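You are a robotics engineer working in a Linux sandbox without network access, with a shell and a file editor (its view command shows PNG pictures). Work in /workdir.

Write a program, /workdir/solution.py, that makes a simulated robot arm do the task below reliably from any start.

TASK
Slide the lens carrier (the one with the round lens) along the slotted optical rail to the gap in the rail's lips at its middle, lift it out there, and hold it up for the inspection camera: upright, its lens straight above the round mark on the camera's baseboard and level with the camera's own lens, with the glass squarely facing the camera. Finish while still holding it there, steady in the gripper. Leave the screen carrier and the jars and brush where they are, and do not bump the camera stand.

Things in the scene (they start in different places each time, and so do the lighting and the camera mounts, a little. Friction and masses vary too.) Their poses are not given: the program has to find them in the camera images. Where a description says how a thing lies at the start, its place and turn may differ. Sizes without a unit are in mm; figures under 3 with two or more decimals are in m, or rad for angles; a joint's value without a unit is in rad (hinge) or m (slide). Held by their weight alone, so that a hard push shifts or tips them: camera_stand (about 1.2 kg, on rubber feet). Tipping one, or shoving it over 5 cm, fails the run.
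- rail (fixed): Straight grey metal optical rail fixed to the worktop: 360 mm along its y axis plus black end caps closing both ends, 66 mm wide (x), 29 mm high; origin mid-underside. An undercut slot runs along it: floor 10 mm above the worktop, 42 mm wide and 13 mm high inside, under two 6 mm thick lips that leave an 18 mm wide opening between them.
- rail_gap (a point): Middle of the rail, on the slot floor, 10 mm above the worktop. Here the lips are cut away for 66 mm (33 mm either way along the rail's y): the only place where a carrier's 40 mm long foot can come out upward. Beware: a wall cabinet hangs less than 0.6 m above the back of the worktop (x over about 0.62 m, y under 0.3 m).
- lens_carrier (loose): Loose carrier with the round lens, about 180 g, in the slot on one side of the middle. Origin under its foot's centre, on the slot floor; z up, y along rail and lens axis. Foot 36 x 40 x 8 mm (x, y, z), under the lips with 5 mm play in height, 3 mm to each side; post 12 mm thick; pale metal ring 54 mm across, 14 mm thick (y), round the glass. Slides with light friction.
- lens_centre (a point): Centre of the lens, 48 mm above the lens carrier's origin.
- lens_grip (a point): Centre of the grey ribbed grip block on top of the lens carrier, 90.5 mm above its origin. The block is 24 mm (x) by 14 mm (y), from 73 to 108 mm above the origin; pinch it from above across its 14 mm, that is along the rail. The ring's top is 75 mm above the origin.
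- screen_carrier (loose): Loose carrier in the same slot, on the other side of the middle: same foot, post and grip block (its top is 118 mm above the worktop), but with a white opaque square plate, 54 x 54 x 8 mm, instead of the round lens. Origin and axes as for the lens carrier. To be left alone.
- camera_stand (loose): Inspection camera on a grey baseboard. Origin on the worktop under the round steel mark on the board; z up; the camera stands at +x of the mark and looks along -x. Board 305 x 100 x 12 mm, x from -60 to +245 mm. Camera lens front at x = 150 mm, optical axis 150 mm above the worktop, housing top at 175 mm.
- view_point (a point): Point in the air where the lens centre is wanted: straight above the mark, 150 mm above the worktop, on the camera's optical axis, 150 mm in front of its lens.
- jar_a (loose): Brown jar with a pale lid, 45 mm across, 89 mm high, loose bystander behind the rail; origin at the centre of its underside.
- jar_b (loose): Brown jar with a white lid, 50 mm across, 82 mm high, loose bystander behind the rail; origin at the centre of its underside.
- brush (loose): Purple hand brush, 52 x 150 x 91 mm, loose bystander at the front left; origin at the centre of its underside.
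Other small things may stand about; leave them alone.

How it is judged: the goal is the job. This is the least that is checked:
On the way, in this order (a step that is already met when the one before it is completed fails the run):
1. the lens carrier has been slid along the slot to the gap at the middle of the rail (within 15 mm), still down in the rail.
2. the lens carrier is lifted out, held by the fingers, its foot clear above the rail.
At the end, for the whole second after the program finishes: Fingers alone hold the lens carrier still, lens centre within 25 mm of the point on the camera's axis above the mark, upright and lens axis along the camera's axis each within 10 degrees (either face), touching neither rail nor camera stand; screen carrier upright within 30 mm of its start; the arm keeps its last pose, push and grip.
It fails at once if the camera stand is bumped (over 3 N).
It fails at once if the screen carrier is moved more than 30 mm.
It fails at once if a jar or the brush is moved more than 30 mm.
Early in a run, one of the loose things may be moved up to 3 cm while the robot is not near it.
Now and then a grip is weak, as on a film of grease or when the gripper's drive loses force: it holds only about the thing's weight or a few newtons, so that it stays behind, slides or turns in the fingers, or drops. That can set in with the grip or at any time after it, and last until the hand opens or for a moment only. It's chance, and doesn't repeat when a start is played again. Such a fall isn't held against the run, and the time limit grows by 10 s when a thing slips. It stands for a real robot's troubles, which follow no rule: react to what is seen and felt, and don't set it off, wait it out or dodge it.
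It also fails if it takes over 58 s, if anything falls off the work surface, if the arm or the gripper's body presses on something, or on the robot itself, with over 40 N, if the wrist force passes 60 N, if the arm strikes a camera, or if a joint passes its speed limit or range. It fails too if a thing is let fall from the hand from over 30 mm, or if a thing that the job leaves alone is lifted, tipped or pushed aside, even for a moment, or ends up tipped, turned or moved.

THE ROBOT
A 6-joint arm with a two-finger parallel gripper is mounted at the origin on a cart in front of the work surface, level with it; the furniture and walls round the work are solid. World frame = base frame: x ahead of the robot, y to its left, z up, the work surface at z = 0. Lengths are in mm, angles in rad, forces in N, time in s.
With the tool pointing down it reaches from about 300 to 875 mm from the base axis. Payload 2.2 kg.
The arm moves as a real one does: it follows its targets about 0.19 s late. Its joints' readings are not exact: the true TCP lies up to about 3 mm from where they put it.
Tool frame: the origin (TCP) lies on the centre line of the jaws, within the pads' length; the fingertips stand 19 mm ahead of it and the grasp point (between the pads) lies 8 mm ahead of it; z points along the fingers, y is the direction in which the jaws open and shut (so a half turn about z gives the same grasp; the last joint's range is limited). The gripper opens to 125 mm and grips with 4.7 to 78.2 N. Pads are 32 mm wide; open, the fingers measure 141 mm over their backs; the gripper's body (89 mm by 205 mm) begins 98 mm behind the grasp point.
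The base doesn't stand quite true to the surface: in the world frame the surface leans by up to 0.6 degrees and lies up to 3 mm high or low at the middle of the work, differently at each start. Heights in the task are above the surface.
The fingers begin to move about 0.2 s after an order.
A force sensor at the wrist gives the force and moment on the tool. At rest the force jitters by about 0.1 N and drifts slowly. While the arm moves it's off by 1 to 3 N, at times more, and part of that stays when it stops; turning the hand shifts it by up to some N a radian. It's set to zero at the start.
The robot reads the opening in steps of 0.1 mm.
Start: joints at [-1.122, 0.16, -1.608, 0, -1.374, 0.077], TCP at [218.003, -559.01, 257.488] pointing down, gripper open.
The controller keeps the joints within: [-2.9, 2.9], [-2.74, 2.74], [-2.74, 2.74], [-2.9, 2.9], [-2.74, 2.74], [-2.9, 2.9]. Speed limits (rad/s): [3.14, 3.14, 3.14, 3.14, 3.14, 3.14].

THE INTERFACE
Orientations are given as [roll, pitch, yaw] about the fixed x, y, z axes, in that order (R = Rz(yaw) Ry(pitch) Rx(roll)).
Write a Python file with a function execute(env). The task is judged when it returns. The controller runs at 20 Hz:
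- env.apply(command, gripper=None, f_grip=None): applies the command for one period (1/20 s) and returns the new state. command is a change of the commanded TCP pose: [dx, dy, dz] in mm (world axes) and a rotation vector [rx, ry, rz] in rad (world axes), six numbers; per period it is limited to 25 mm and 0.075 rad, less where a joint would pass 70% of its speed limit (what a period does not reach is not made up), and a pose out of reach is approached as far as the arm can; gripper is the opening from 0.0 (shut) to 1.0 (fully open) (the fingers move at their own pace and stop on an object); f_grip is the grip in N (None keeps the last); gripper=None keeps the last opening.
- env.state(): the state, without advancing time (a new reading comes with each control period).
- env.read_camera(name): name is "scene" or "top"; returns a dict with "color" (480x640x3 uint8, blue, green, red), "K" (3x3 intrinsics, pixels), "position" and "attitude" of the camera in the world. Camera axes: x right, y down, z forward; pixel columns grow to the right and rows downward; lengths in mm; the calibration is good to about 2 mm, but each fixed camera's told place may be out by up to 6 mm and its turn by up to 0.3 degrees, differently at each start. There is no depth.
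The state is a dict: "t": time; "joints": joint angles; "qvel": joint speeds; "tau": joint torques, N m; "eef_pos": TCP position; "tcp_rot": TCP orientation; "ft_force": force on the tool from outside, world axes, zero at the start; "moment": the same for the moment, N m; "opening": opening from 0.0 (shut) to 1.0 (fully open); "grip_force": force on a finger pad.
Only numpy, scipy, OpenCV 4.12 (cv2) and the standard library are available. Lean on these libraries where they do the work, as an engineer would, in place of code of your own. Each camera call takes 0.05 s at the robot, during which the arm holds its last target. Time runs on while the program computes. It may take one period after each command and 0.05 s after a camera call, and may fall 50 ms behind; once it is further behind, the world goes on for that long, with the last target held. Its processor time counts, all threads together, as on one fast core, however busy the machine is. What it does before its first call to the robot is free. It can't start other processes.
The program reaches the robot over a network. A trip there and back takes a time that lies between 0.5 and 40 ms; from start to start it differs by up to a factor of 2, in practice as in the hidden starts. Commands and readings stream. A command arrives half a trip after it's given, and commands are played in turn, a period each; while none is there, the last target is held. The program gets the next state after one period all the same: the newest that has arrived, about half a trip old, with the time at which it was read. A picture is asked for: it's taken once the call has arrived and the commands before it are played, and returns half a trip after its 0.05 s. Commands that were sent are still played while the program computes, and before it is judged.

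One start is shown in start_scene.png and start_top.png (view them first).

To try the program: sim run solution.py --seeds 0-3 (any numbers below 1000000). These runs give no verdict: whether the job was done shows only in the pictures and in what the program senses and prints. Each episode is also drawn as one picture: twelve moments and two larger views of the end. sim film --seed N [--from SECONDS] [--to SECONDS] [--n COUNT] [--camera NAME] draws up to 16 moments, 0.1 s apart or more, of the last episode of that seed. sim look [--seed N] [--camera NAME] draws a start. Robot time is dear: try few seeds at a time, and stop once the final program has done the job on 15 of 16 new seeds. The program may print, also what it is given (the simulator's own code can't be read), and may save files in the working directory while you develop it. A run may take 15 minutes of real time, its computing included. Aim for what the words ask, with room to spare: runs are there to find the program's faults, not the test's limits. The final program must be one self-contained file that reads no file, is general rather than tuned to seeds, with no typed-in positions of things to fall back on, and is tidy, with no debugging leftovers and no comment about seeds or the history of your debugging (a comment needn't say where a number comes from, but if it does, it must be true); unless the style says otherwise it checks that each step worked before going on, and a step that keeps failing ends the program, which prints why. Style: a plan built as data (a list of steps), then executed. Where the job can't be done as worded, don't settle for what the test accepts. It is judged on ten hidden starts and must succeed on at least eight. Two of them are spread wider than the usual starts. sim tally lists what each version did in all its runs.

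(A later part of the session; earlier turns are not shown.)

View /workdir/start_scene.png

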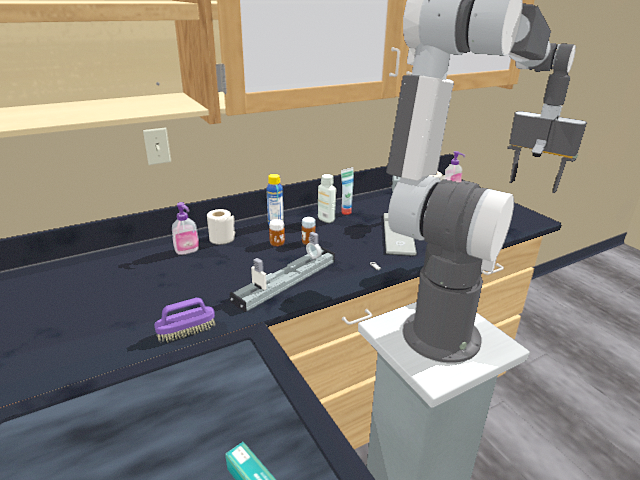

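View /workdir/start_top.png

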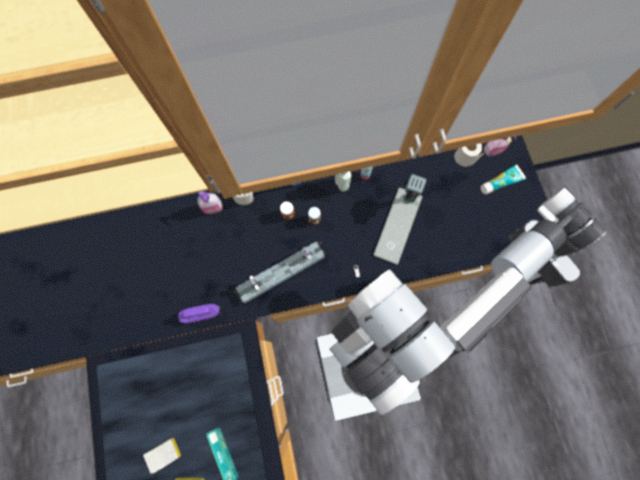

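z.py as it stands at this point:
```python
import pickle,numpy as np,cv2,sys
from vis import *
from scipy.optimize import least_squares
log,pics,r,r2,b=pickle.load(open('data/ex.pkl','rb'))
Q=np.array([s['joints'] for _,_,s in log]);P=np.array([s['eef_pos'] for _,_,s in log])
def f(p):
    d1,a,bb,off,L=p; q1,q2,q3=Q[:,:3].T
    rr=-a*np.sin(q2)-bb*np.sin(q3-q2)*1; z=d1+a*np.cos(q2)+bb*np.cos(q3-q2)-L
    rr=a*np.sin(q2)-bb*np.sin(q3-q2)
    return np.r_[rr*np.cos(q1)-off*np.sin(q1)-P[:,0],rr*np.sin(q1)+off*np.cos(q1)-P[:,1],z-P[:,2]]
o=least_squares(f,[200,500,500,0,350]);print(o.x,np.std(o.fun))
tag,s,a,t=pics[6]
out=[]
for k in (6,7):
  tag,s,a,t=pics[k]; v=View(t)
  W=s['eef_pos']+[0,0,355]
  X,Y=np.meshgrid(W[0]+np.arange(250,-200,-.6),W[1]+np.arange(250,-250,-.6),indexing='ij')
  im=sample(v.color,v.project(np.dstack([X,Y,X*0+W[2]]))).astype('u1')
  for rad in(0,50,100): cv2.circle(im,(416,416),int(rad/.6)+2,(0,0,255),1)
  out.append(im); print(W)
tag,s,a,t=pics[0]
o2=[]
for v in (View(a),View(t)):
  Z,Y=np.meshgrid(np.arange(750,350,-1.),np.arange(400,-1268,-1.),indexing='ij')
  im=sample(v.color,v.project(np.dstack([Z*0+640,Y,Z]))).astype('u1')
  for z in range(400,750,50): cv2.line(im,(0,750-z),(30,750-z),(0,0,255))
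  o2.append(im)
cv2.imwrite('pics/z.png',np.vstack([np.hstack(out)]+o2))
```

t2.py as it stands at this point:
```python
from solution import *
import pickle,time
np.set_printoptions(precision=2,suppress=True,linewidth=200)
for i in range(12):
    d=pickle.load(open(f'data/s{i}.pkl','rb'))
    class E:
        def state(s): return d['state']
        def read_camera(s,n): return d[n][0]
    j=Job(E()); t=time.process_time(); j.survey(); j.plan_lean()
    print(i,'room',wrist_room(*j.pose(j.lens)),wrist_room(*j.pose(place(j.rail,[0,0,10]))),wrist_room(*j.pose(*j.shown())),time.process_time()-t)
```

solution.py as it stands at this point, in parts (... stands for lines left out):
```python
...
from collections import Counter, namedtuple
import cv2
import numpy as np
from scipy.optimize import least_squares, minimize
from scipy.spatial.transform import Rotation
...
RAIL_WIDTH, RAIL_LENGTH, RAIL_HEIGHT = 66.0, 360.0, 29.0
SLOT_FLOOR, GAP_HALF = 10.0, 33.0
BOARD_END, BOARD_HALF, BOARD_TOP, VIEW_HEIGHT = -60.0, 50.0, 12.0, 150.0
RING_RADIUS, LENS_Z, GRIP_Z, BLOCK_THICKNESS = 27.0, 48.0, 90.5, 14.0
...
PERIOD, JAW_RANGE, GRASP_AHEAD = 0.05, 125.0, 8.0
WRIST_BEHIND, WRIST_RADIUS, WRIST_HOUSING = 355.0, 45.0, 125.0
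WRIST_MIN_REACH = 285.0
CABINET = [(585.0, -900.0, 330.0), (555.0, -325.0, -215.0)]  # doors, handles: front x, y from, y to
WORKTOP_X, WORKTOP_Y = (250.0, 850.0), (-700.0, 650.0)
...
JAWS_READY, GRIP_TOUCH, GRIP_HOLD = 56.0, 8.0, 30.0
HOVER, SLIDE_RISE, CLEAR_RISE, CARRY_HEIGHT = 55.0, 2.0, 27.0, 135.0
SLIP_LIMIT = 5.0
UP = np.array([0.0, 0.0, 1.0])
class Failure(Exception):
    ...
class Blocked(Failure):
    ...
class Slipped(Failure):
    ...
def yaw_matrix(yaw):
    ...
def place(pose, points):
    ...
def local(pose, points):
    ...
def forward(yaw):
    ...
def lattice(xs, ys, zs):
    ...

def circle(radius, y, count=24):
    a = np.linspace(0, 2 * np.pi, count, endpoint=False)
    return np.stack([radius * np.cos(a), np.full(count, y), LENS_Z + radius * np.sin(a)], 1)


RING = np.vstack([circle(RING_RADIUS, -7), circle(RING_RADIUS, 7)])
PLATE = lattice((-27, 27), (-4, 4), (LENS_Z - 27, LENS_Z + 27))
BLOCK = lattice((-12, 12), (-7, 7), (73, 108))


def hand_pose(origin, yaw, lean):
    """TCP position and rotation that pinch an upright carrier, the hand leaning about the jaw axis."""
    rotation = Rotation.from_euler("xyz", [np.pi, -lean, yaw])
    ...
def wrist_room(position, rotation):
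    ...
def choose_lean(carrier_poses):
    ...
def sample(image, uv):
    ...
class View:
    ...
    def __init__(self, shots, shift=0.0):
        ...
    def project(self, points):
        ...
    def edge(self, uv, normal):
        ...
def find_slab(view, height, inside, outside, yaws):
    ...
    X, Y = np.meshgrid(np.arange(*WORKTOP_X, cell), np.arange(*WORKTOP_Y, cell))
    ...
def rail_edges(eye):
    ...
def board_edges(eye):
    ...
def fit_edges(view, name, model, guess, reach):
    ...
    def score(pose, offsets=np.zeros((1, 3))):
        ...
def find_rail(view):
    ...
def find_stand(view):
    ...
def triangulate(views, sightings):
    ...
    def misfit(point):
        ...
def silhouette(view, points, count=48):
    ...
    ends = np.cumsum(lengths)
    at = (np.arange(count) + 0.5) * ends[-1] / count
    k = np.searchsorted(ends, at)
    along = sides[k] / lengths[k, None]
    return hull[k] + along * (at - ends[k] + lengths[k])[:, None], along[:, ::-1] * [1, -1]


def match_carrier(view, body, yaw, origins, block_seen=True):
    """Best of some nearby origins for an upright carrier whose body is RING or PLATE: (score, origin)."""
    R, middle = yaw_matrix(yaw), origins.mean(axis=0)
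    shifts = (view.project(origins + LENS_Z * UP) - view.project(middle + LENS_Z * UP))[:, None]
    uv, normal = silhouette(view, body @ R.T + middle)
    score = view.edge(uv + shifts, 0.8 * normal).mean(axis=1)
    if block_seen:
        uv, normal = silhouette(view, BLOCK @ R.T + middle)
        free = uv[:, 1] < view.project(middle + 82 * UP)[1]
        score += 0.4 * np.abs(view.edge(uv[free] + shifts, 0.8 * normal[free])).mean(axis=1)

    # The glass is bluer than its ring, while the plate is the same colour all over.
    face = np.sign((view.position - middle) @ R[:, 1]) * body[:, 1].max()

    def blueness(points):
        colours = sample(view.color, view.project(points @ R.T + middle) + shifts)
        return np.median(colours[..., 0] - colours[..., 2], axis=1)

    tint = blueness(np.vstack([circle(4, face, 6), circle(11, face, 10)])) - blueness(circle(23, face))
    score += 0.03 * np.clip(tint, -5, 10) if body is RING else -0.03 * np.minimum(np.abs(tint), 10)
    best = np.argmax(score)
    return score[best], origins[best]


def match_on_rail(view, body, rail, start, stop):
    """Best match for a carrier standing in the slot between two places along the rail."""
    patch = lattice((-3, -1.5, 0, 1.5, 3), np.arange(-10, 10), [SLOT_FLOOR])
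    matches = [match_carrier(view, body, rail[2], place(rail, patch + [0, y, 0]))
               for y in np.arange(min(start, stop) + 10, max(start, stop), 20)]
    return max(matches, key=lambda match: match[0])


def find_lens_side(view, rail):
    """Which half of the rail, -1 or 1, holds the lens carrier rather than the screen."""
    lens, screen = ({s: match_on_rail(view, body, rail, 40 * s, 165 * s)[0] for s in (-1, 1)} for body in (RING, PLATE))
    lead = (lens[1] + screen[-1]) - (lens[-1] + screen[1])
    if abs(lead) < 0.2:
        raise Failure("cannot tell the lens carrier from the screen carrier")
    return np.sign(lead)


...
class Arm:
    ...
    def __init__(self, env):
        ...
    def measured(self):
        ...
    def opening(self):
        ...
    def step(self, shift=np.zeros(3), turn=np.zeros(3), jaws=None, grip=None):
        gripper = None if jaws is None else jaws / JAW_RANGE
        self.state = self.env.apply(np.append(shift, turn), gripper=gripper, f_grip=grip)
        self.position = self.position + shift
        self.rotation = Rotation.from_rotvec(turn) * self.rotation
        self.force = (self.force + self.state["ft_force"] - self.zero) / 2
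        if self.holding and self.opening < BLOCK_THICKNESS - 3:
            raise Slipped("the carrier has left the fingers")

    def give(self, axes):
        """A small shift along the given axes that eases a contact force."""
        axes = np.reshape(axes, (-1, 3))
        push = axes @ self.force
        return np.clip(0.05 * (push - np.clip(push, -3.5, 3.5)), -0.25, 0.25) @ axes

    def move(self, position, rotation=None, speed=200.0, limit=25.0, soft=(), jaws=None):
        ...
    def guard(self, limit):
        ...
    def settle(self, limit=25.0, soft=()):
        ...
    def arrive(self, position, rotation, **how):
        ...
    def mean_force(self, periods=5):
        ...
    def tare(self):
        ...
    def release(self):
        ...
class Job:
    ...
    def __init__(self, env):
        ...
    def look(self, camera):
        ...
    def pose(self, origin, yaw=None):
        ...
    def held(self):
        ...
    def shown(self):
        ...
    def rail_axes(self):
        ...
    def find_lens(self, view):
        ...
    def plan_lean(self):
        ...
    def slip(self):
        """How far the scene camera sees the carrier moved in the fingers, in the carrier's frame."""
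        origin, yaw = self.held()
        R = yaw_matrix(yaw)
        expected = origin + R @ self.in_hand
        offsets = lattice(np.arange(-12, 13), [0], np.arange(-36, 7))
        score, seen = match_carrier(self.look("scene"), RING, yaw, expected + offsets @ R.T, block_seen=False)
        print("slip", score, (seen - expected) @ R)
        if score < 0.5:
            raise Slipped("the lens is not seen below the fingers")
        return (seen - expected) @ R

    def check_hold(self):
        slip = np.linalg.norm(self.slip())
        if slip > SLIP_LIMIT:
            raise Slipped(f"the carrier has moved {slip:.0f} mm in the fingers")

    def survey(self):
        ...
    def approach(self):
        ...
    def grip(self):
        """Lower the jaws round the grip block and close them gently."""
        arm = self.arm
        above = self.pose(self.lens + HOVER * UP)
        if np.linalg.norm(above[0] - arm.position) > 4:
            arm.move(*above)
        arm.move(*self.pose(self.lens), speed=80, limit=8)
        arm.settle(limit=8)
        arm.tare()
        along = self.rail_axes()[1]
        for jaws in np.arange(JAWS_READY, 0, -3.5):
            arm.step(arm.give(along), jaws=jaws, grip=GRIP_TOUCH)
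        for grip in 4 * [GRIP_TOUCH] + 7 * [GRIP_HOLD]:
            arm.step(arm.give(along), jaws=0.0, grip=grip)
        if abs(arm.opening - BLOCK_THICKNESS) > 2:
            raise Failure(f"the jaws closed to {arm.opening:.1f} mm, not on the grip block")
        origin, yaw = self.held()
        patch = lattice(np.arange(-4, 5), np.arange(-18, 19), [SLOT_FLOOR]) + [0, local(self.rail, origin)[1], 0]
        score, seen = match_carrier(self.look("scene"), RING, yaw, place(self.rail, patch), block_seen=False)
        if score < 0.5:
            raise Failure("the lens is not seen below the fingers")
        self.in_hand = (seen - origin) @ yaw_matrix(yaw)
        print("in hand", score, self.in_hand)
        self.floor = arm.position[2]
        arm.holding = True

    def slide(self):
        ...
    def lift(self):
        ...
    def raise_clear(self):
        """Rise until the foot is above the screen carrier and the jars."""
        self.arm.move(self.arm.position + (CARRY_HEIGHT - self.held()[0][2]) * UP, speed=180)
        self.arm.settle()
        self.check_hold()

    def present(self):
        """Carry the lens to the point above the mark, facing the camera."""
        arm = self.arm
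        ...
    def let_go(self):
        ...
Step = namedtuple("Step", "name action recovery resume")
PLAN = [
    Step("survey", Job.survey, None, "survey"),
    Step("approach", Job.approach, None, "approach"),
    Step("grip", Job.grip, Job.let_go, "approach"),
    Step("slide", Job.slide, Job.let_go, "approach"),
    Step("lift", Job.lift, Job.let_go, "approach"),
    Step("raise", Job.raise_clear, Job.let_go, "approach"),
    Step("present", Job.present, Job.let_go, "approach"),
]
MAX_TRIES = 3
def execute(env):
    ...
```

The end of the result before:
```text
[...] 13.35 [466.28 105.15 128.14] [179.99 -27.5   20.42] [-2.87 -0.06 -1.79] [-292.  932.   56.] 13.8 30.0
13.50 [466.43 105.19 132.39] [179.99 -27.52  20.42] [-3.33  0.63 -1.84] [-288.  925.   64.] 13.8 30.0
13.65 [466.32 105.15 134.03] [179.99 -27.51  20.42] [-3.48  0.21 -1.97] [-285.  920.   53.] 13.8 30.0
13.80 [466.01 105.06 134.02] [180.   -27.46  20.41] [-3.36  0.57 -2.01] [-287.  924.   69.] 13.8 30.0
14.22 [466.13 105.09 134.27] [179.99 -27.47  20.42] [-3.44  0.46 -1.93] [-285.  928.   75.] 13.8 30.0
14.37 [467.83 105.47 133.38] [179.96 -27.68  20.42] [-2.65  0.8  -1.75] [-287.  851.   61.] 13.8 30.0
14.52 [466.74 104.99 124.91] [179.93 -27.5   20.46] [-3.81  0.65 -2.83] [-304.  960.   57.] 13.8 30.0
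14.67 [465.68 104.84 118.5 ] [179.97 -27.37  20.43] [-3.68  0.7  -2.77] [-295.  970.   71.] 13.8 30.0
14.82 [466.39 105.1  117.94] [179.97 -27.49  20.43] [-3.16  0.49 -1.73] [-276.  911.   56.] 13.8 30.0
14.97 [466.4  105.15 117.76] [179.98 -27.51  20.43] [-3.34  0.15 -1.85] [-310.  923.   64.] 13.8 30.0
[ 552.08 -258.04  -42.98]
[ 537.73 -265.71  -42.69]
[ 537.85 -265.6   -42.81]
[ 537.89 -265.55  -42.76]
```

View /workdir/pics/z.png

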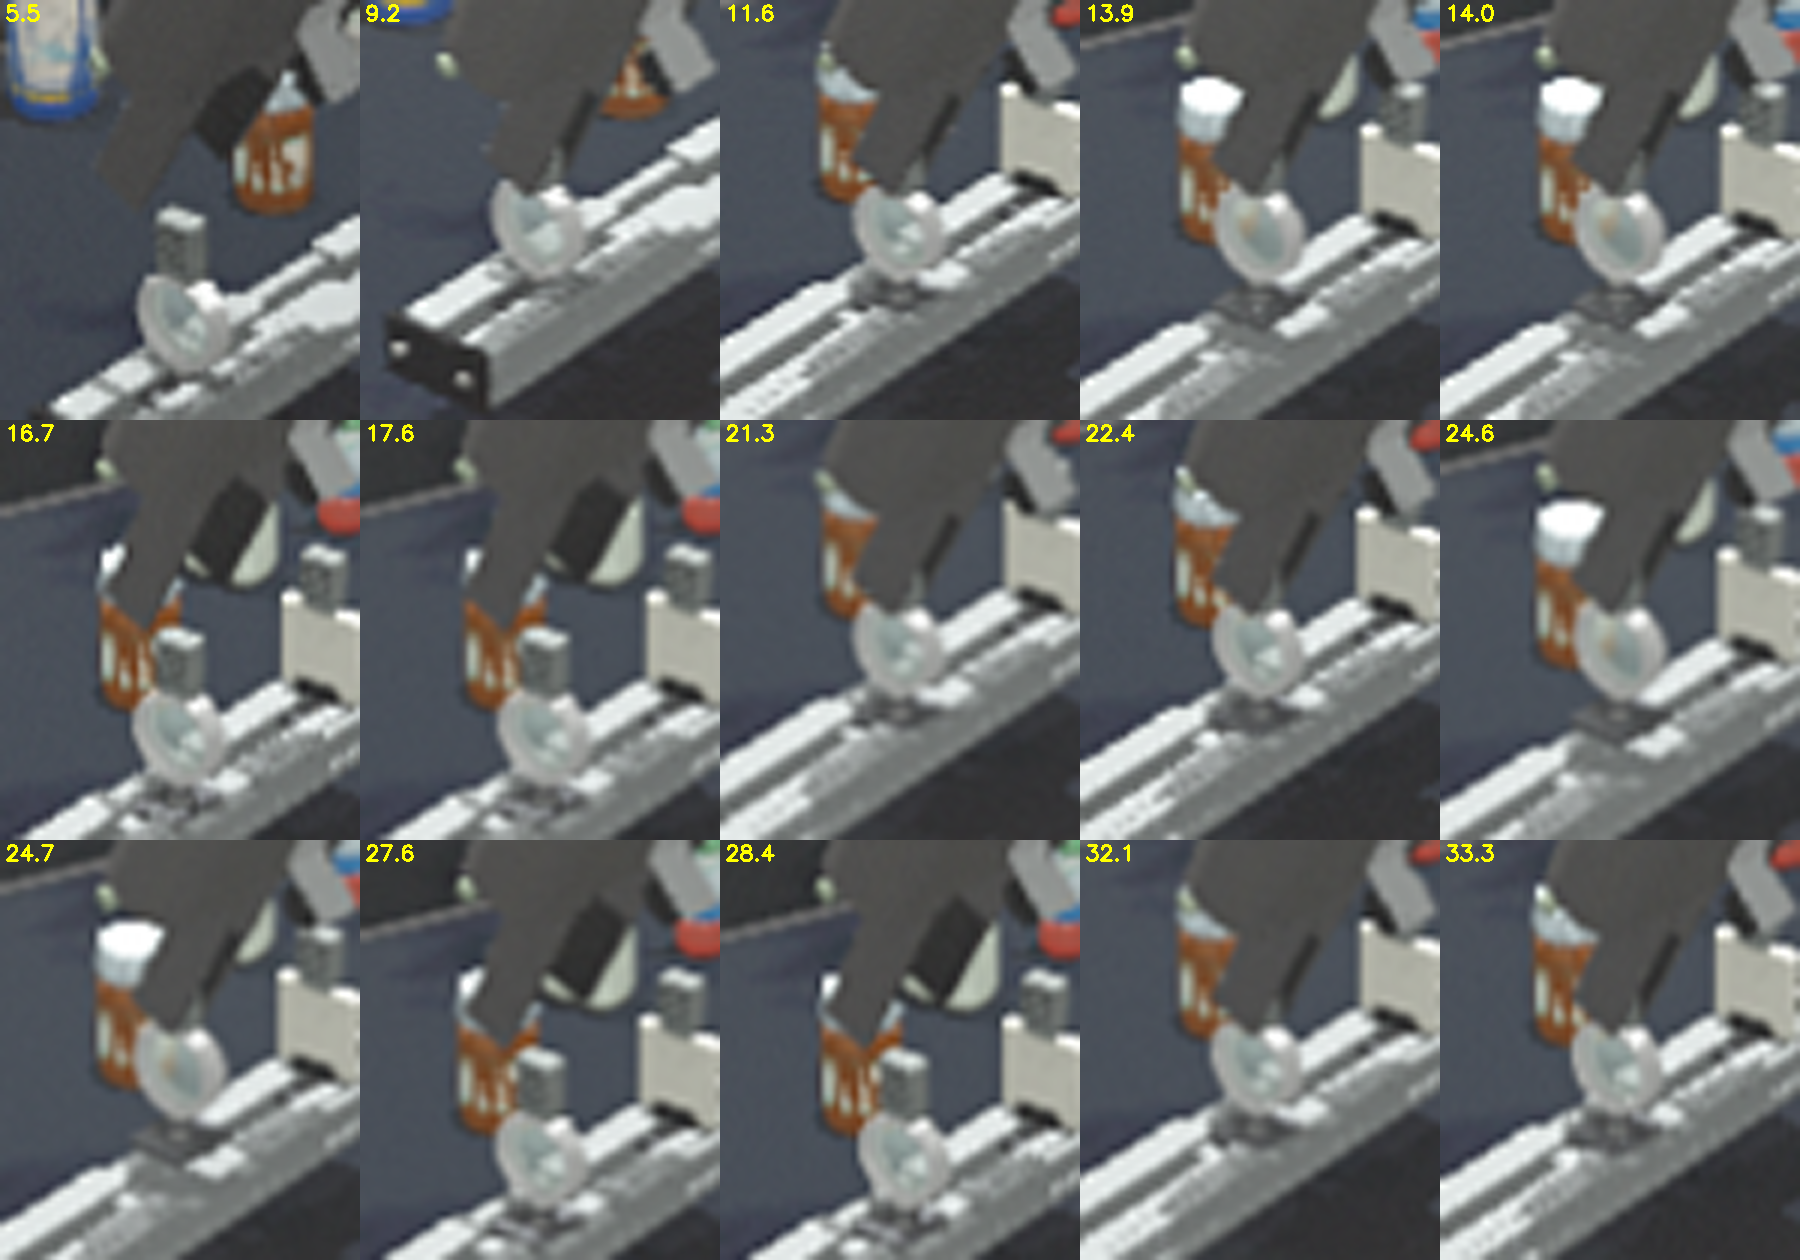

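```bash
cd /workdir; cat > ds.py <<'E'
import pickle,sys,glob
from solution import *
np.set_printoptions(precision=1,suppress=True,linewidth=200)
def groups():
    G=[]
    for f in sorted(glob.glob('data/r_*.pkl')):
        log,pics=pickle.load(open(f,'rb'))
        sc=[p for p in pics if p[0]=='scene']; g=[]
        for k in range(2,len(sc)-1,2):
            s=sc[k][1]
            if abs(s['opening']*125-14)<2:
                v=View([p[2] for p in sc[k:k+2]]); R=Rotation.from_euler('xyz',s['tcp_rot'])
                g.append((v,s['eef_pos']+R.apply([0,0,8])-GRIP_Z*UP,s['tcp_rot'][2],s['t']))
            elif g: G.append((f,g)); g=[]
        if g: G.append((f,g))
    log,pics,*_=pickle.load(open('data/ex.pkl','rb'))
    G.append(('ex',[(View(a),s['eef_pos']-98.5*UP,s['tcp_rot'][2],s['t']) for _,s,a,t in pics[3:7]]))
    return G
E
cat > z.py <<'E'
from ds import *
rows=[]
for f,g in groups():
    ims=[]
    for v,o,yaw,t in g[:4]:
        X,Z=np.meshgrid(np.arange(50,-50,-.5),np.arange(98,-2,-.5))
        P=np.dstack([X,X*0+7,Z])@yaw_matrix(yaw).T+o
        im=cv2.remap(v.color,v.project(P).astype('f4'),None,cv2.INTER_CUBIC)
        ch=np.clip(128+6*(im[...,2]-im[...,1]),0,255)
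        ims.append(np.hstack([im.clip(0,255),np.dstack([ch]*3)]).astype('u1'))
    while len(ims)<4: ims.append(ims[0]*0)
    rows.append(np.hstack(ims))
cv2.imwrite('pics/z.png',np.vstack(rows))
E
python3 z.py
```

View /workdir/pics/z.png

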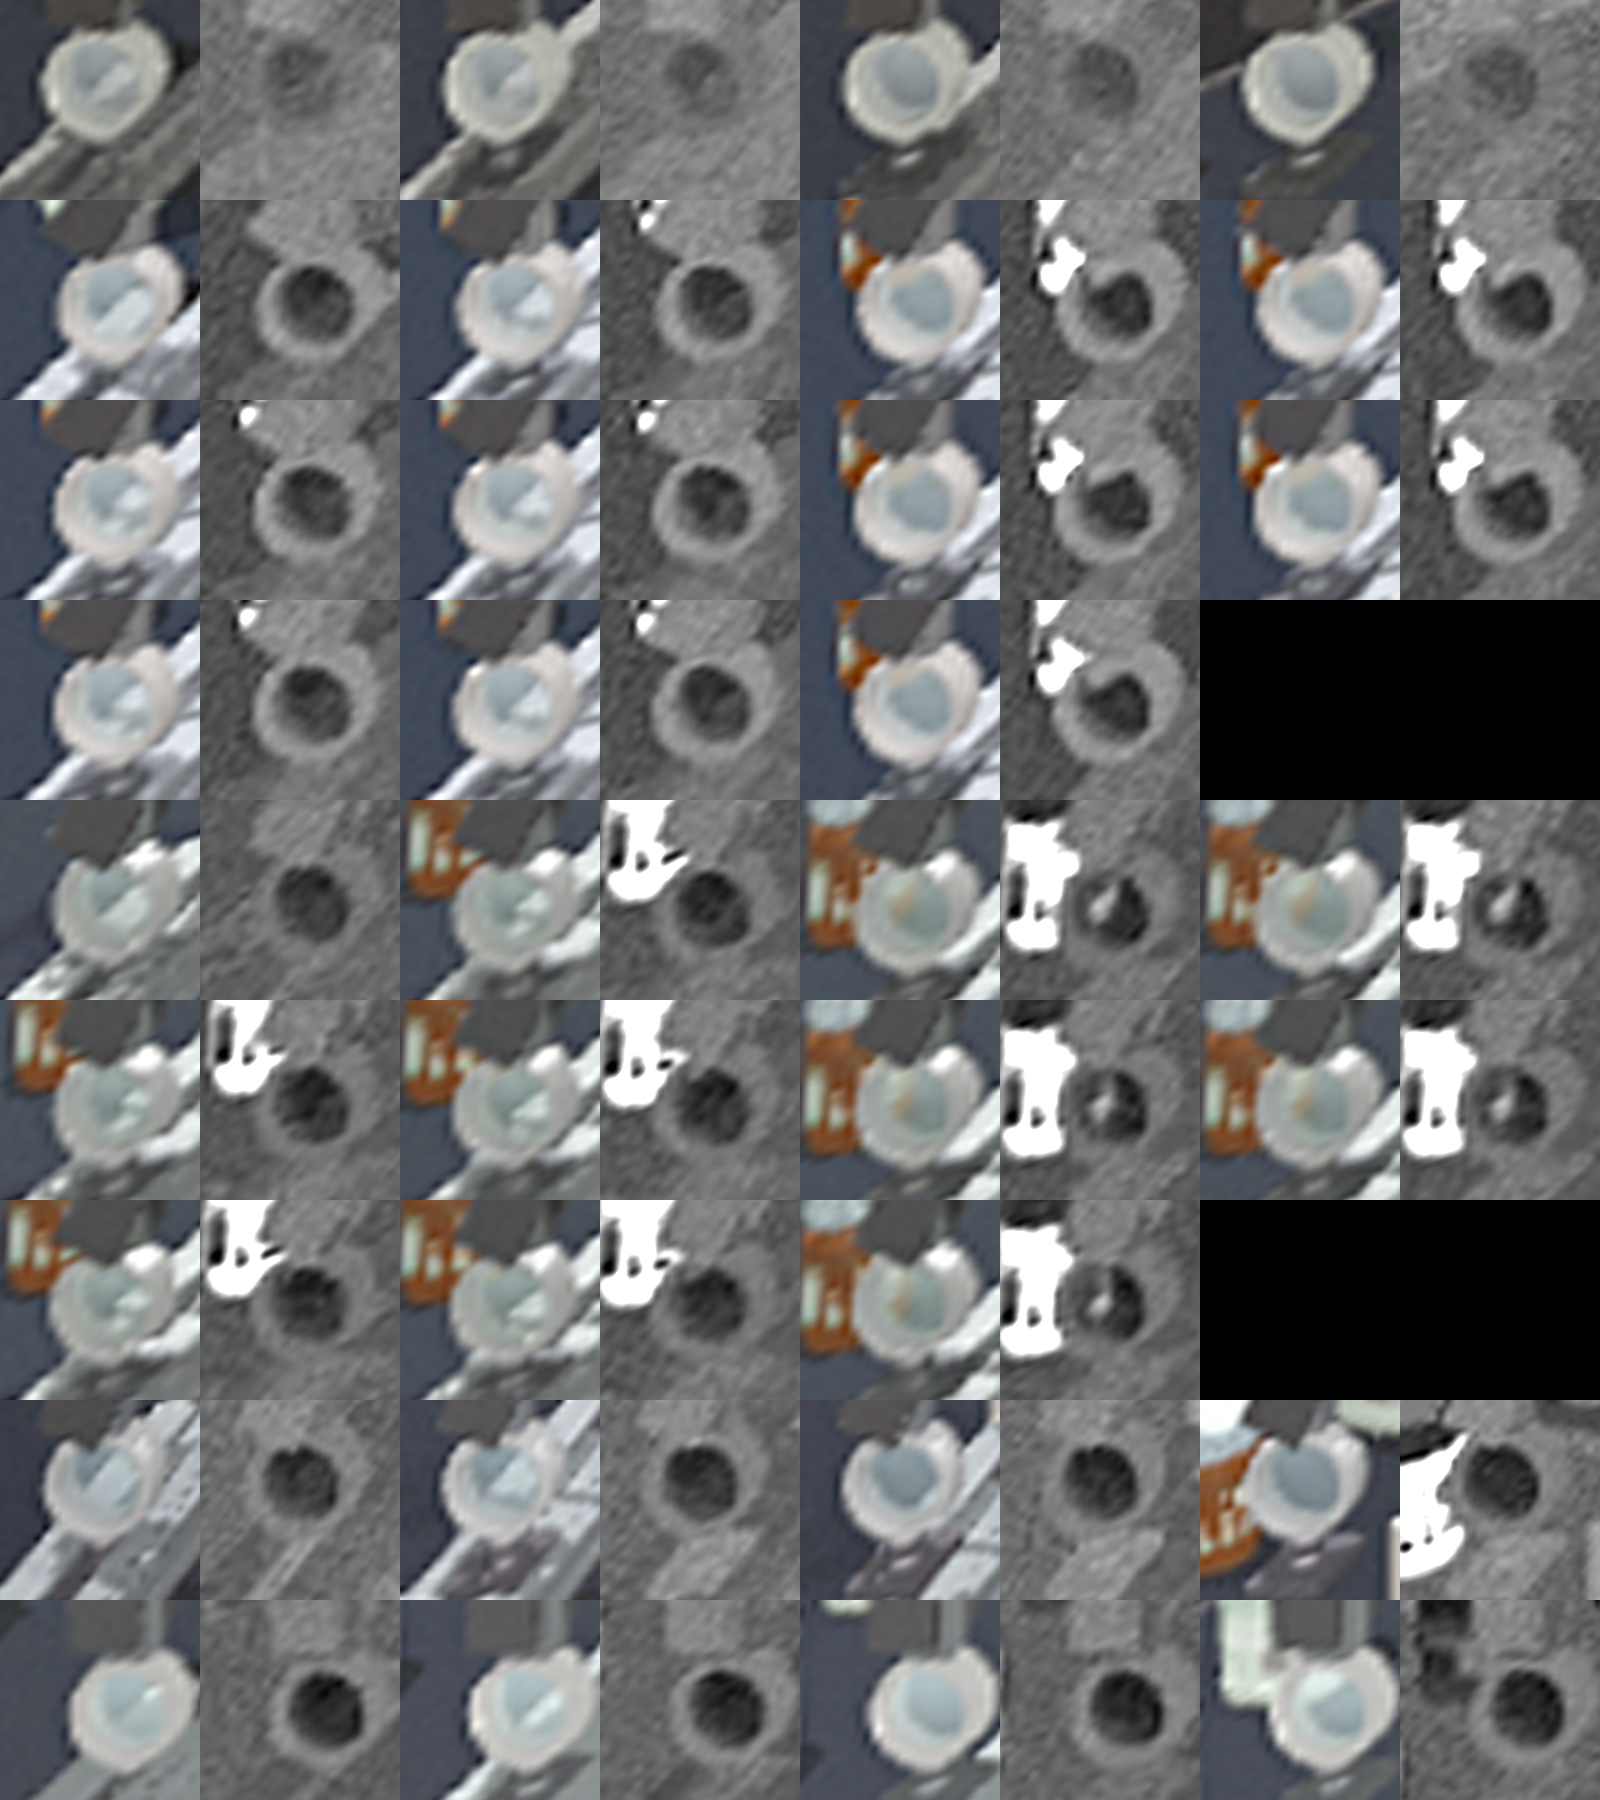

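```bash
cd /workdir; cat > z.py <<'E'
from ds import *
RIM=np.vstack([circle(22,7,36),circle(25,7,36)])
def edge(v,o,yaw,offs):
    R=yaw_matrix(yaw); uv,n=silhouette(v,RING@R.T+o)
    sh=(v.project(o+offs@R.T+48*UP)-v.project(o+48*UP))[:,None]
    return v.edge(uv+sh,.8*n).mean(1)
def cols(v,o,yaw,offs,pts):
    R=yaw_matrix(yaw)
    sh=(v.project(o+offs@R.T+48*UP)-v.project(o+48*UP))[:,None]
    return sample(v.color,v.project(pts@R.T+o)+sh)
for f,g in groups():
    v,o,yaw,t=g[0]; R=yaw_matrix(yaw)
    offs=lattice(np.arange(-20,21),[0],np.arange(-20,21))
    e=edge(v,o,yaw,offs); c=cols(v,o,yaw,offs,RIM); 
    d=c-np.median(c,axis=1,keepdims=True); ch=d-d.mean(2,keepdims=True)
    u=np.log1p(np.abs(ch).sum(2)/4+np.abs(d.mean(2))/20).mean(1)
    o1=offs[np.argmax(e)]; o0=offs[np.argmax(e-u)]
    print(f,o1,o0)
    uv=None
    ref=cols(v,o+R@o0,yaw,np.zeros((1,3)),RIM)[0]; keep=ref.min(1)>.75*np.median(ref.min(1))
    for v,o,yaw,t in g[1:]:
        offs=lattice(np.arange(-12,13),[0],np.arange(-36,7)); oo=o+R@o0
        e=edge(v,oo,yaw,offs); c=cols(v,oo,yaw,offs,RIM[keep]); d=c-ref[keep]
        ch=d-d.mean(2,keepdims=True); l=d.mean(2); l=l-np.median(l,axis=1,keepdims=True)
        u=np.log1p(np.abs(ch).sum(2)/4+np.abs(l)/8).mean(1)
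        print('   %.1f'%t,[(w,offs[np.argmax(w*e-u)][[0,2]].tolist()) for w in (0,.5,1,2,100)],'%.2f %.2f'%(e[np.argmax(e-u)],u[np.argmax(e-u)]))
E
python3 z.py
```

```text
data/r_104332.pkl [2. 0. 7.] [1. 0. 9.]
   12.1 [(0, [0.0, -1.0]), (0.5, [0.0, -1.0]), (1, [0.0, -1.0]), (2, [0.0, -1.0]), (100, [1.0, -3.0])] 0.97 0.62
   14.3 [(0, [0.0, -1.0]), (0.5, [0.0, -1.0]), (1, [0.0, -1.0]), (2, [0.0, -1.0]), (100, [-1.0, -4.0])] 0.95 0.61
   16.2 [(0, [-1.0, -1.0]), (0.5, [0.0, -1.0]), (1, [0.0, -1.0]), (2, [0.0, -1.0]), (100, [1.0, -3.0])] 1.20 0.63
data/r_108561.pkl [-5.  0. -4.] [-6.  0. -3.]
   11.1 [(0, [0.0, 0.0]), (0.5, [0.0, 0.0]), (1, [0.0, 0.0]), (2, [0.0, 0.0]), (100, [1.0, -1.0])] 0.83 0.61
   13.3 [(0, [-1.0, 0.0]), (0.5, [-1.0, 0.0]), (1, [0.0, 0.0]), (2, [0.0, -1.0]), (100, [-2.0, -5.0])] 0.89 0.80
   13.5 [(0, [-1.0, 0.0]), (0.5, [0.0, 0.0]), (1, [0.0, 0.0]), (2, [0.0, -1.0]), (100, [-2.0, -5.0])] 0.88 0.82
data/r_108561.pkl [-2.  0. -5.] [-5.  0. -2.]
   22.1 [(0, [0.0, 0.0]), (0.5, [0.0, 0.0]), (1, [0.0, 0.0]), (2, [0.0, 0.0]), (100, [1.0, -1.0])] 0.80 0.62
   24.3 [(0, [0.0, 0.0]), (0.5, [0.0, 0.0]), (1, [0.0, -1.0]), (2, [0.0, -1.0]), (100, [-2.0, -6.0])] 0.86 0.74
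   24.4 [(0, [0.0, 0.0]), (0.5, [0.0, 0.0]), (1, [0.0, 0.0]), (2, [0.0, -1.0]), (100, [1.0, -4.0])] 0.83 0.70
data/r_108561.pkl [-2.  0. -5.] [-5.  0. -4.]
   33.0 [(0, [0.0, 0.0]), (0.5, [0.0, 0.0]), (1, [0.0, 0.0]), (2, [1.0, 0.0]), (100, [1.0, 0.0])] 0.83 0.63
   35.2 [(0, [0.0, 0.0]), (0.5, [0.0, 0.0]), (1, [0.0, 0.0]), (2, [0.0, 0.0]), (100, [-2.0, -4.0])] 0.90 0.76
data/r_116526.pkl [-2.  0. -4.] [-4.  0. -3.]
   11.6 [(0, [-1.0, -3.0]), (0.5, [-1.0, -3.0]), (1, [-1.0, -3.0]), (2, [0.0, -4.0]), (100, [2.0, -6.0])] 0.54 0.71
   13.9 [(0, [-1.0, -4.0]), (0.5, [-1.0, -4.0]), (1, [-2.0, -6.0]), (2, [-2.0, -7.0]), (100, [-3.0, -10.0])] 0.73 0.92
   14.0 [(0, [-1.0, -4.0]), (0.5, [-1.0, -4.0]), (1, [-1.0, -4.0]), (2, [-2.0, -7.0]), (100, [-3.0, -10.0])] 0.61 0.80
data/r_116526.pkl [-2.  0. -5.] [-4.  0. -5.]
   22.4 [(0, [0.0, 0.0]), (0.5, [0.0, 0.0]), (1, [0.0, 0.0]), (2, [1.0, -1.0]), (100, [2.0, -1.0])] 0.69 0.70
   24.6 [(0, [0.0, 0.0]), (0.5, [0.0, 0.0]), (1, [0.0, 0.0]), (2, [0.0, 0.0]), (100, [-6.0, -6.0])] 0.71 0.71
   24.7 [(0, [0.0, 0.0]), (0.5, [0.0, 0.0]), (1, [0.0, 0.0]), (2, [0.0, -1.0]), (100, [-3.0, -5.0])] 0.71 0.69
data/r_116526.pkl [-1.  0. -3.] [-4.  0. -4.]
   33.3 [(0, [0.0, 0.0]), (0.5, [0.0, 0.0]), (1, [0.0, 0.0]), (2, [0.0, 0.0]), (100, [4.0, -2.0])] 0.62 0.65
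   35.5 [(0, [-1.0, 1.0]), (0.5, [0.0, 1.0]), (1, [0.0, 0.0]), (2, [0.0, 0.0]), (100, [-1.0, -5.0])] 0.70 0.73
data/r_119461.pkl [3. 0. 6.] [1. 0. 7.]
   12.1 [(0, [0.0, 1.0]), (0.5, [0.0, 1.0]), (1, [1.0, 0.0]), (2, [1.0, 0.0]), (100, [3.0, -1.0])] 0.74 0.64
   14.3 [(0, [0.0, 1.0]), (0.5, [0.0, 1.0]), (1, [0.0, 0.0]), (2, [0.0, 0.0]), (100, [0.0, -3.0])] 0.86 0.71
   16.2 [(0, [-1.0, 1.0]), (0.5, [0.0, 0.0]), (1, [0.0, 0.0]), (2, [0.0, 0.0]), (100, [2.0, -2.0])] 1.05 0.79
ex [-11.   0.  -8.] [-13.   0.  -6.]
   13.3 [(0, [-1.0, 1.0]), (0.5, [0.0, 0.0]), (1, [0.0, 0.0]), (2, [1.0, 0.0]), (100, [2.0, -2.0])] 0.95 0.62
   16.6 [(0, [-1.0, 1.0]), (0.5, [0.0, 1.0]), (1, [0.0, 1.0]), (2, [1.0, 0.0]), (100, [2.0, -2.0])] 1.21 0.62
   18.3 [(0, [-1.0, 1.0]), (0.5, [-1.0, 1.0]), (1, [0.0, 1.0]), (2, [0.0, 0.0]), (100, [2.0, -2.0])] 1.05 0.66
```

```bash
cd /workdir; python3 - <<'E'
s=open('solution.py').read()
a=s.index('def match_carrier'); b=s.index('def find_lens_side')
s=s[:a]+'''def image_shifts(view, origins):
    """The middle of some nearby carrier origins, and how far each moves the carrier's image from there."""
    middle = origins.mean(axis=0)
    return middle, (view.project(origins + LENS_Z * UP) - view.project(middle + LENS_Z * UP))[:, None]


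def face_colours(view, points, yaw, origins, depth=7.0):
    """Colours at points of the carrier's face that is turned to the camera, for each origin."""
    R, (middle, shifts) = yaw_matrix(yaw), image_shifts(view, origins)
    face = np.sign((view.position - middle) @ R[:, 1]) * depth
    return sample(view.color, view.project((points + [0, face, 0]) @ R.T + middle) + shifts)


def outline_score(view, body, yaw, origins):
    middle, shifts = image_shifts(view, origins)
    uv, normal = silhouette(view, body @ yaw_matrix(yaw).T + middle)
    return view.edge(uv + shifts, 0.8 * normal).mean(axis=1)


def block_score(view, yaw, origins):
    middle, shifts = image_shifts(view, origins)
    uv, normal = silhouette(view, BLOCK @ yaw_matrix(yaw).T + middle)
    free = uv[:, 1] < view.project(middle + 82 * UP)[1]
    return np.abs(view.edge(uv[free] + shifts, 0.8 * normal[free])).mean(axis=1)


def unlikeness(difference, shade):
    """A robust size of colour differences; hue counts for more than a change of about shade levels."""
    level = difference.mean(axis=2)
    hue = np.abs(difference - level[..., None]).sum(axis=2)
    return np.log1p(hue / 4 + np.abs(level - np.median(level, axis=1, keepdims=True)) / shade).mean(axis=1)


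def match_carrier(view, body, yaw, origins, block_seen=True):
    """Best of some nearby origins for an upright carrier whose body is RING or PLATE: (score, origin)."""
    depth = body[:, 1].max()
    rim = face_colours(view, RIM, yaw, origins, depth)
    score = outline_score(view, body, yaw, origins)
    if block_seen:
        score += 0.4 * block_score(view, yaw, origins)
    best = np.argmax(score - 0.7 * unlikeness(rim - np.median(rim, axis=1, keepdims=True), 20))
    # The glass is bluer than its ring, while the plate is the same colour all over.
    glass = face_colours(view, GLASS, yaw, origins[[best]], depth)[0]
    tint = np.median(glass[:, 0] - glass[:, 2]) - np.median(rim[best, :, 0] - rim[best, :, 2])
    bonus = np.clip(tint, 0, 10) if body is RING else -min(abs(tint), 10)
    return score[best] + 0.03 * bonus, origins[best]


def match_on_rail(view, body, rail, start, stop):
    """Best match for a carrier standing in the slot between two places along the rail."""
    def around(y, reach):
        patch = lattice(np.linspace(-3, 3, 5), y + np.arange(-reach, reach + 1), [SLOT_FLOOR])
        return match_carrier(view, body, rail[2], place(rail, patch))

    matches = [around(y, 10) for y in np.arange(min(start, stop) + 10, max(start, stop), 20)]
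    return around(local(rail, max(matches, key=lambda match: match[0])[1])[1], 6)


class RingTracker:
    """Remembers how the gripped ring looked, to tell later whether it has moved in the fingers."""

    def __init__(self, view, yaw, origin):
        colours = face_colours(view, RIM, yaw, origin[None])[0]
        pale = colours.min(axis=1)
        uncovered = pale > 0.75 * np.median(pale)
        self.points, self.colours = RIM[uncovered], colours[uncovered]

    def offset(self, view, yaw, expected):
        """Where the ring is, from where it is expected, in the carrier's frame; None if it is not seen."""
        offsets = lattice(np.arange(-12, 13), [0], np.arange(-36, 7))
        origins = expected + offsets @ yaw_matrix(yaw).T
        cost = unlikeness(face_colours(view, self.points, yaw, origins) - self.colours, 8)
        cost -= 0.5 * outline_score(view, RING, yaw, origins)
        print("track", cost.min(), offsets[np.argmin(cost)])
        return offsets[np.argmin(cost)] if cost.min() < 1.1 else None


'''+s[b:]
s=s.replace('''PLATE = lattice''','''RIM = np.vstack([circle(22, 0, 36), circle(25, 0, 36)])
GLASS = np.vstack([circle(5, 0, 6), circle(13, 0, 14)])
PLATE = lattice''')
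a=s.index('        R = yaw_matrix(yaw)\n        expected'); b=s.index('    def check_hold')
s=s[:a]+'''        offset = self.tracker.offset(self.look("scene"), yaw, origin + yaw_matrix(yaw) @ self.in_hand)
        if offset is None:
            raise Slipped("the lens is not seen below the fingers")
        return offset

'''+s[b:]
s=s.replace('''        score, seen = match_carrier(self.look("scene"), RING, yaw, place(self.rail, patch), block_seen=False)
        if score < 0.5:''','''        view = self.look("scene")
        score, seen = match_carrier(view, RING, yaw, place(self.rail, patch), block_seen=False)
        if score < 0.4:''')
s=s.replace('''        print("in hand"''','''        self.tracker = RingTracker(view, yaw, seen)
        print("in hand"''')
s=s.replace('''            raise Slipped("the carrier has left the fingers")
''','''            raise Slipped("the carrier has left the fingers")
        if self.holding and self.state["grip_force"] < GRIP_HOLD / 2 and not getattr(self, "w", 0):
            print("WEAK", self.state["t"], self.state["grip_force"])
            self.w = 1
        if getattr(self, "w", 0) == 1 and self.holding:
            self.w = 2
            self.step(grip=75)
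''')
s=s.replace('''        self.arm.settle()
        self.check_hold()

    def present''','''        self.arm.settle()
        self.check_hold()
        self.stand = find_stand(self.look("top"))
        print("stand", self.stand)

    def present''')
open('solution.py','w').write(s)
E
python3 t2.py | grep -e lens; cat > z.py <<'E'
import pickle,sys
from solution import *
ims=[]
for k in sys.argv[1:]:
    log,pics=pickle.load(open(f'data/r_{k}.pkl','rb'))
    for n,s,p in pics[-2:]:
        v=View([p]); u=v.project(s['eef_pos']-[0,0,45])
        ims.append(cv2.resize(cv2.getRectSubPix(v.color,(110,110),tuple(u)),None,fx=5,fy=5,interpolation=cv2.INTER_CUBIC).clip(0,255).astype('u1'))
cv2.imwrite('pics/z.png',np.hstack(ims))
E
python3 z.py 119461;  cat solution.py rec.txt > dev.py; sim run dev.py --seeds 10-17 | grep -v -e drawn -e printed
```

View /workdir/pics/z.png

```text
lens 1.9364486 [  -0. -111.   10.]
lens 1.5348972 [  1.5 120.   10. ]
lens 1.8584981 [ -1.5 -96.   10. ]
lens 1.5272583 [  0. 107.  10.]
lens 1.6263131 [   3. -101.   10.]
lens 1.3880559 [  1.5 105.   10. ]
lens 1.5535629 [  1.5 115.   10. ]
lens 1.2499899 [ -0. 106.  10.]
lens 1.7869656 [  -0. -126.   10.]
lens 1.4712306 [  -0. -125.   10.]
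lens 1.556237 [   0. -113.   10.]
lens 1.8366632 [  1.5 -96.   10. ]
seed 10: ran (21.78 s, 0.71 s of it while the program computed)
  peaks (forces smoothed over 0.04 s; joint_speed as a share of its limit): {'wrist_N': 7.17, 'joint_speed': 0.34}
    survey [473.91 148.49   0.15] [ 431.59 -241.88   -0.7 ] {'scene': array([-4.96,  4.65,  0.  ]), 'top': array([ 0.49, -2.25,  0.  ])}
    lens 1.5535469 [  -1.5 -112.    10. ]
    survey 0.0
    lean 0.0
    lens 1.6234311 [   1.5 -113.    10. ]
    lean 0.0
    approach 5.7
    in hand 1.2587357 [-2.31  4.    0.29]
    grip 8.7
    WEAK 9.7917 13.248376250267029
    track -0.058623582 [ 1.  0. -2.]
    slide 11.4417
    track -0.055942953 [ 0.  0. -2.]
    weight [ 0.03  0.04 -1.82]
    lift 14.0167
    track 0.12259042 [-1.  0. -2.]
    stand [ 437.82 -261.76   -0.7 ]
    raise 15.5167
    final [ 0.82  0.03 -1.79] 13.73160588611644 74.99972462654114 [-0.09 -0.04 -0.07]
    present 19.3417
    Done: the lens is held before the camera.
    after 1s 13.7 75.0 [ 1.67 -1.93 -2.27] [-0.45 -0.02 -1.9  -0.   -1.26 -1.32]
    key 123751
seed 11: ran (22.8 s, 0.69 s of it while the program computed)
  peaks (forces smoothed over 0.04 s; joint_speed as a share of its limit): {'wrist_N': 3.72, 'joint_speed': 0.38}
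    survey [410.65 267.39   0.11] [ 392.58 -350.47   -1.12] {'scene': array([ 3.29, -2.79,  0.  ]), 'top': array([-0.49,  1.52,  0.  ])}
    lens 1.8358142 [  1.5 -96.   10. ]
    survey 0.0
    lean 0.0
    lens 1.8649278 [  1.5 -96.   10. ]
    lean 0.0
    approach 6.025
    in hand 1.3480517 [-0.24  3.    0.37]
    grip 9.025
    track 0.078428745 [-1.  0.  0.]
    slide 11.375
    track 0.13184094 [-2.  0.  0.]
    weight [-0.04  0.15 -2.63]
    lift 14.0333
    track 0.15921807 [-1.  0. -1.]
    stand [ 383.97 -324.94   -1.12]
    raise 15.5333
    final [ 0.3   0.51 -2.35] 13.832573576455534 30.000393390655518 [-0.04 -0.18 -0.05]
    present 20.3333
    Done: the lens is held before the camera.
    after 1s 13.8 30.0 [ 1.73  1.47 -2.61] [-0.62 -0.04 -1.92 -0.   -1.26 -1.07]
    key 94058
seed 12: ran (21.57 s, 0.67 s of it while the program computed)
  peaks (forces smoothed over 0.04 s; joint_speed as a share of its limit): {'wrist_N': 3.31, 'joint_speed': 0.36}
    survey [428.07 298.01   0.45] [ 466.78 -127.49   -1.17] {'scene': array([-1.81,  4.97,  0.  ]), 'top': array([-0.82, -3.94,  0.  ])}
    lens 1.4415505 [   0. -118.   10.]
    survey 0.0
    lean 0.0
    lens 1.4023173 [   0. -118.   10.]
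    lean 0.0
    approach 5.4083
    in hand 1.1418718 [ 1.15 -1.    0.22]
    grip 8.4083
    track 0.1789861 [ 0.  0. -1.]
    slide 11.1917
    track 0.104934275 [ 0.  0. -1.]
    weight [-0.41  0.   -2.57]
    lift 13.8083
    track 0.41014567 [0. 0. 0.]
    stand [ 453.73 -118.41   -1.17]
    raise 15.3083
    final [-0.13 -0.21 -2.22] 13.832573576455534 29.953618347644806 [-0.04 -0.14 -0.05]
    present 19.1167
    Done: the lens is held before the camera.
    after 1s 13.8 30.0 [ 1.02 -0.55 -1.82] [-0.16 -0.13 -2.01 -0.   -1.26 -0.56]
    key 93066
seed 13: ran (22.32 s, 0.59 s of it while the program computed)
  peaks (forces smoothed over 0.04 s; joint_speed as a share of its limit): {'wrist_N': 3.22, 'joint_speed': 0.4}
    survey [469.78 154.37   0.4 ] [ 432.71 -228.2    -0.76] {'scene': array([1.27, 3.69, 0.  ]), 'top': array([-1.84, -3.43,  0.  ])}
    lens 1.606319 [  1.5 112.   10. ]
    survey 0.0
    lean 0.0
    lens 1.5411892 [ -0. 113.  10.]
    lean 0.0
    approach 6.1917
    in hand 1.1060787 [ 2.18 -2.    0.28]
    grip 9.1917
    track 0.12866181 [-1.  0.  1.]
    slide 11.8417
    track 0.19412938 [-2.  0.  1.]
    weight [-0.11 -0.14 -2.19]
    lift 14.5083
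    track 0.28717294 [-2.  0.  2.]
    stand [ 426.47 -255.36   -0.76]
    raise 16.0083
    final [ 0.96  0.05 -1.84] 13.832573576455534 29.977060854434967 [-0.05 -0.18 -0.08]
    present 19.8583
    Done: the lens is held before the camera.
    after 1s 13.8 30.0 [ 2.92 -2.22 -1.96] [-0.44 -0.06 -1.95 -0.   -1.26 -1.26]
    key 133077
seed 14: ran (22.69 s, 0.6 s of it while the program computed)
  peaks (forces smoothed over 0.04 s; joint_speed as a share of its limit): {'wrist_N': 6.21, 'joint_speed': 0.4}
    survey [501.2  210.31   0.45] [ 433.37 -242.66   -0.96] {'scene': array([-3.53,  1.68,  0.  ]), 'top': array([ 0.83, -0.39,  0.  ])}
    lens 1.3908528 [  0. 113.  10.]
    survey 0.0
    lean 0.0
    lens 1.3515112 [ -0. 112.  10.]
    lean 0.0
    approach 6.325
    in hand 0.8290188 [-0.78 11.    0.3 ]
    grip 9.325
    track 0.2266303 [ 2.  0. -3.]
    slide 12.1583
    track 0.17792162 [ 1.  0. -3.]
    weight [ 0.25  0.01 -2.63]
    lift 14.675
    track 0.4914486 [-1.  0. -2.]
    stand [ 454.76 -248.82   -0.96]
    raise 16.175
    final [ 0.08 -0.02 -2.28] 13.832573576455534 29.999915063381195 [-0.08 -0.15 -0.11]
    present 20.25
    Done: the lens is held before the camera.
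    after 1s 13.8 30.0 [ 0.33  0.52 -2.6 ] [-0.43  0.02 -1.87 -0.   -1.26 -1.04]
    key 91673
seed 15: ran (21.57 s, 0.62 s of it while the program computed)
  peaks (forces smoothed over 0.04 s; joint_speed as a share of its limit): {'wrist_N': 3.79, 'joint_speed': 0.43}
    survey [427.32 111.49   0.48] [ 417.47 -143.21   -1.1 ] {'scene': array([5.61, 2.02, 0.  ]), 'top': array([-3.25, -3.45,  0.  ])}
    lens 1.5430475 [ -1.5 122.   10. ]
    survey 0.0
    lean 0.0
    lens 1.3913246 [  0. 120.  10.]
    lean 0.0
    approach 6.0667
    in hand 1.0821273 [0.18 4.   0.29]
    grip 9.0667
    track 0.14786962 [ 0.  0. -1.]
    slide 11.9667
    track 0.10570201 [ 0.  0. -1.]
    weight [ 0.15  0.16 -2.6 ]
    lift 14.6333
    track 0.17780948 [ 0.  0. -1.]
    stand [ 436.84 -127.72   -1.1 ]
    raise 16.1333
    final [-0.01  0.12 -2.27] 13.832573576455534 29.996477365493774 [-0.08 -0.11 -0.12]
    present 19.1
    Done: the lens is held before the camera.
    after 1s 13.8 30.0 [-2.82 -0.74 -2.45] [-0.19 -0.16 -2.03 -0.   -1.27 -0.66]
    key 100131
seed 16: ran (21.39 s, 0.62 s of it while the program computed)
  peaks (forces smoothed over 0.04 s; joint_speed as a share of its limit): {'wrist_N': 2.76, 'joint_speed': 0.38}
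    survey [420.54  56.67   0.24] [ 439.52 -254.36   -0.62] {'scene': array([ 1.5 , -5.16,  0.  ]), 'top': array([1.11, 3.51, 0.  ])}
    lens 1.7370002 [   1.5 -128.    10. ]
    survey 0.0
    lean 0.0
    lens 1.6244116 [   0. -127.   10.]
    lean 0.0
    approach 5.4917
    in hand 1.2287122 [-0.87  1.    0.23]
    grip 8.4917
    track 0.2718111 [0. 0. 0.]
    slide 11.3917
    track 0.3099282 [-1.  0.  1.]
    weight [ 0.11  0.01 -1.84]
    lift 14.0417
    track 0.33616477 [-2.  0.  1.]
    stand [ 432.57 -271.91   -0.63]
    raise 15.5417
    final [-0.77  1.8  -1.68] 13.832573576455534 29.993731677532196 [-0.08 -0.03 -0.05]
    present 18.9333
    Done: the lens is held before the camera.
    after 1s 13.8 30.0 [ 2.06  4.34 -1.59] [-0.47 -0.02 -1.91 -0.   -1.26 -1.42]
    key 99649
seed 17: ran (21.09 s, 0.63 s of it while the program computed)
  peaks (forces smoothed over 0.04 s; joint_speed as a share of its limit): {'wrist_N': 2.96, 'joint_speed': 0.34}
    survey [429.97 155.57   0.25] [ 453.5  -187.04   -0.73] {'scene': array([-8.51,  1.76,  0.  ]), 'top': array([3.14, 1.19, 0.  ])}
    lens 1.5836289 [  1.5 -98.   10. ]
    survey 0.0
    lean 0.0
    lens 1.486832 [ -0. -97.  10.]
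    lean 0.0
    approach 5.6333
    in hand 1.0406135 [0.21 7.   0.35]
    grip 8.6333
    track 0.14810643 [0. 0. 0.]
    slide 10.9167
    track 0.1189917 [-1.  0.  0.]
    weight [-0.05 -0.07 -1.77]
    lift 13.55
    track 0.18708742 [-1.  0.  1.]
    stand [ 454.23 -204.22   -0.73]
    raise 15.05
    final [ 0.23 -0.74 -1.44] 13.832573576455534 29.999940991401672 [-0.14 -0.03 -0.17]
    present 18.6417
    Done: the lens is held before the camera.
    after 1s 13.8 30.0 [-1.21 -2.4  -1.29] [-0.34 -0.04 -1.93 -0.   -1.26 -1.18]
    key 116588
8 run
```

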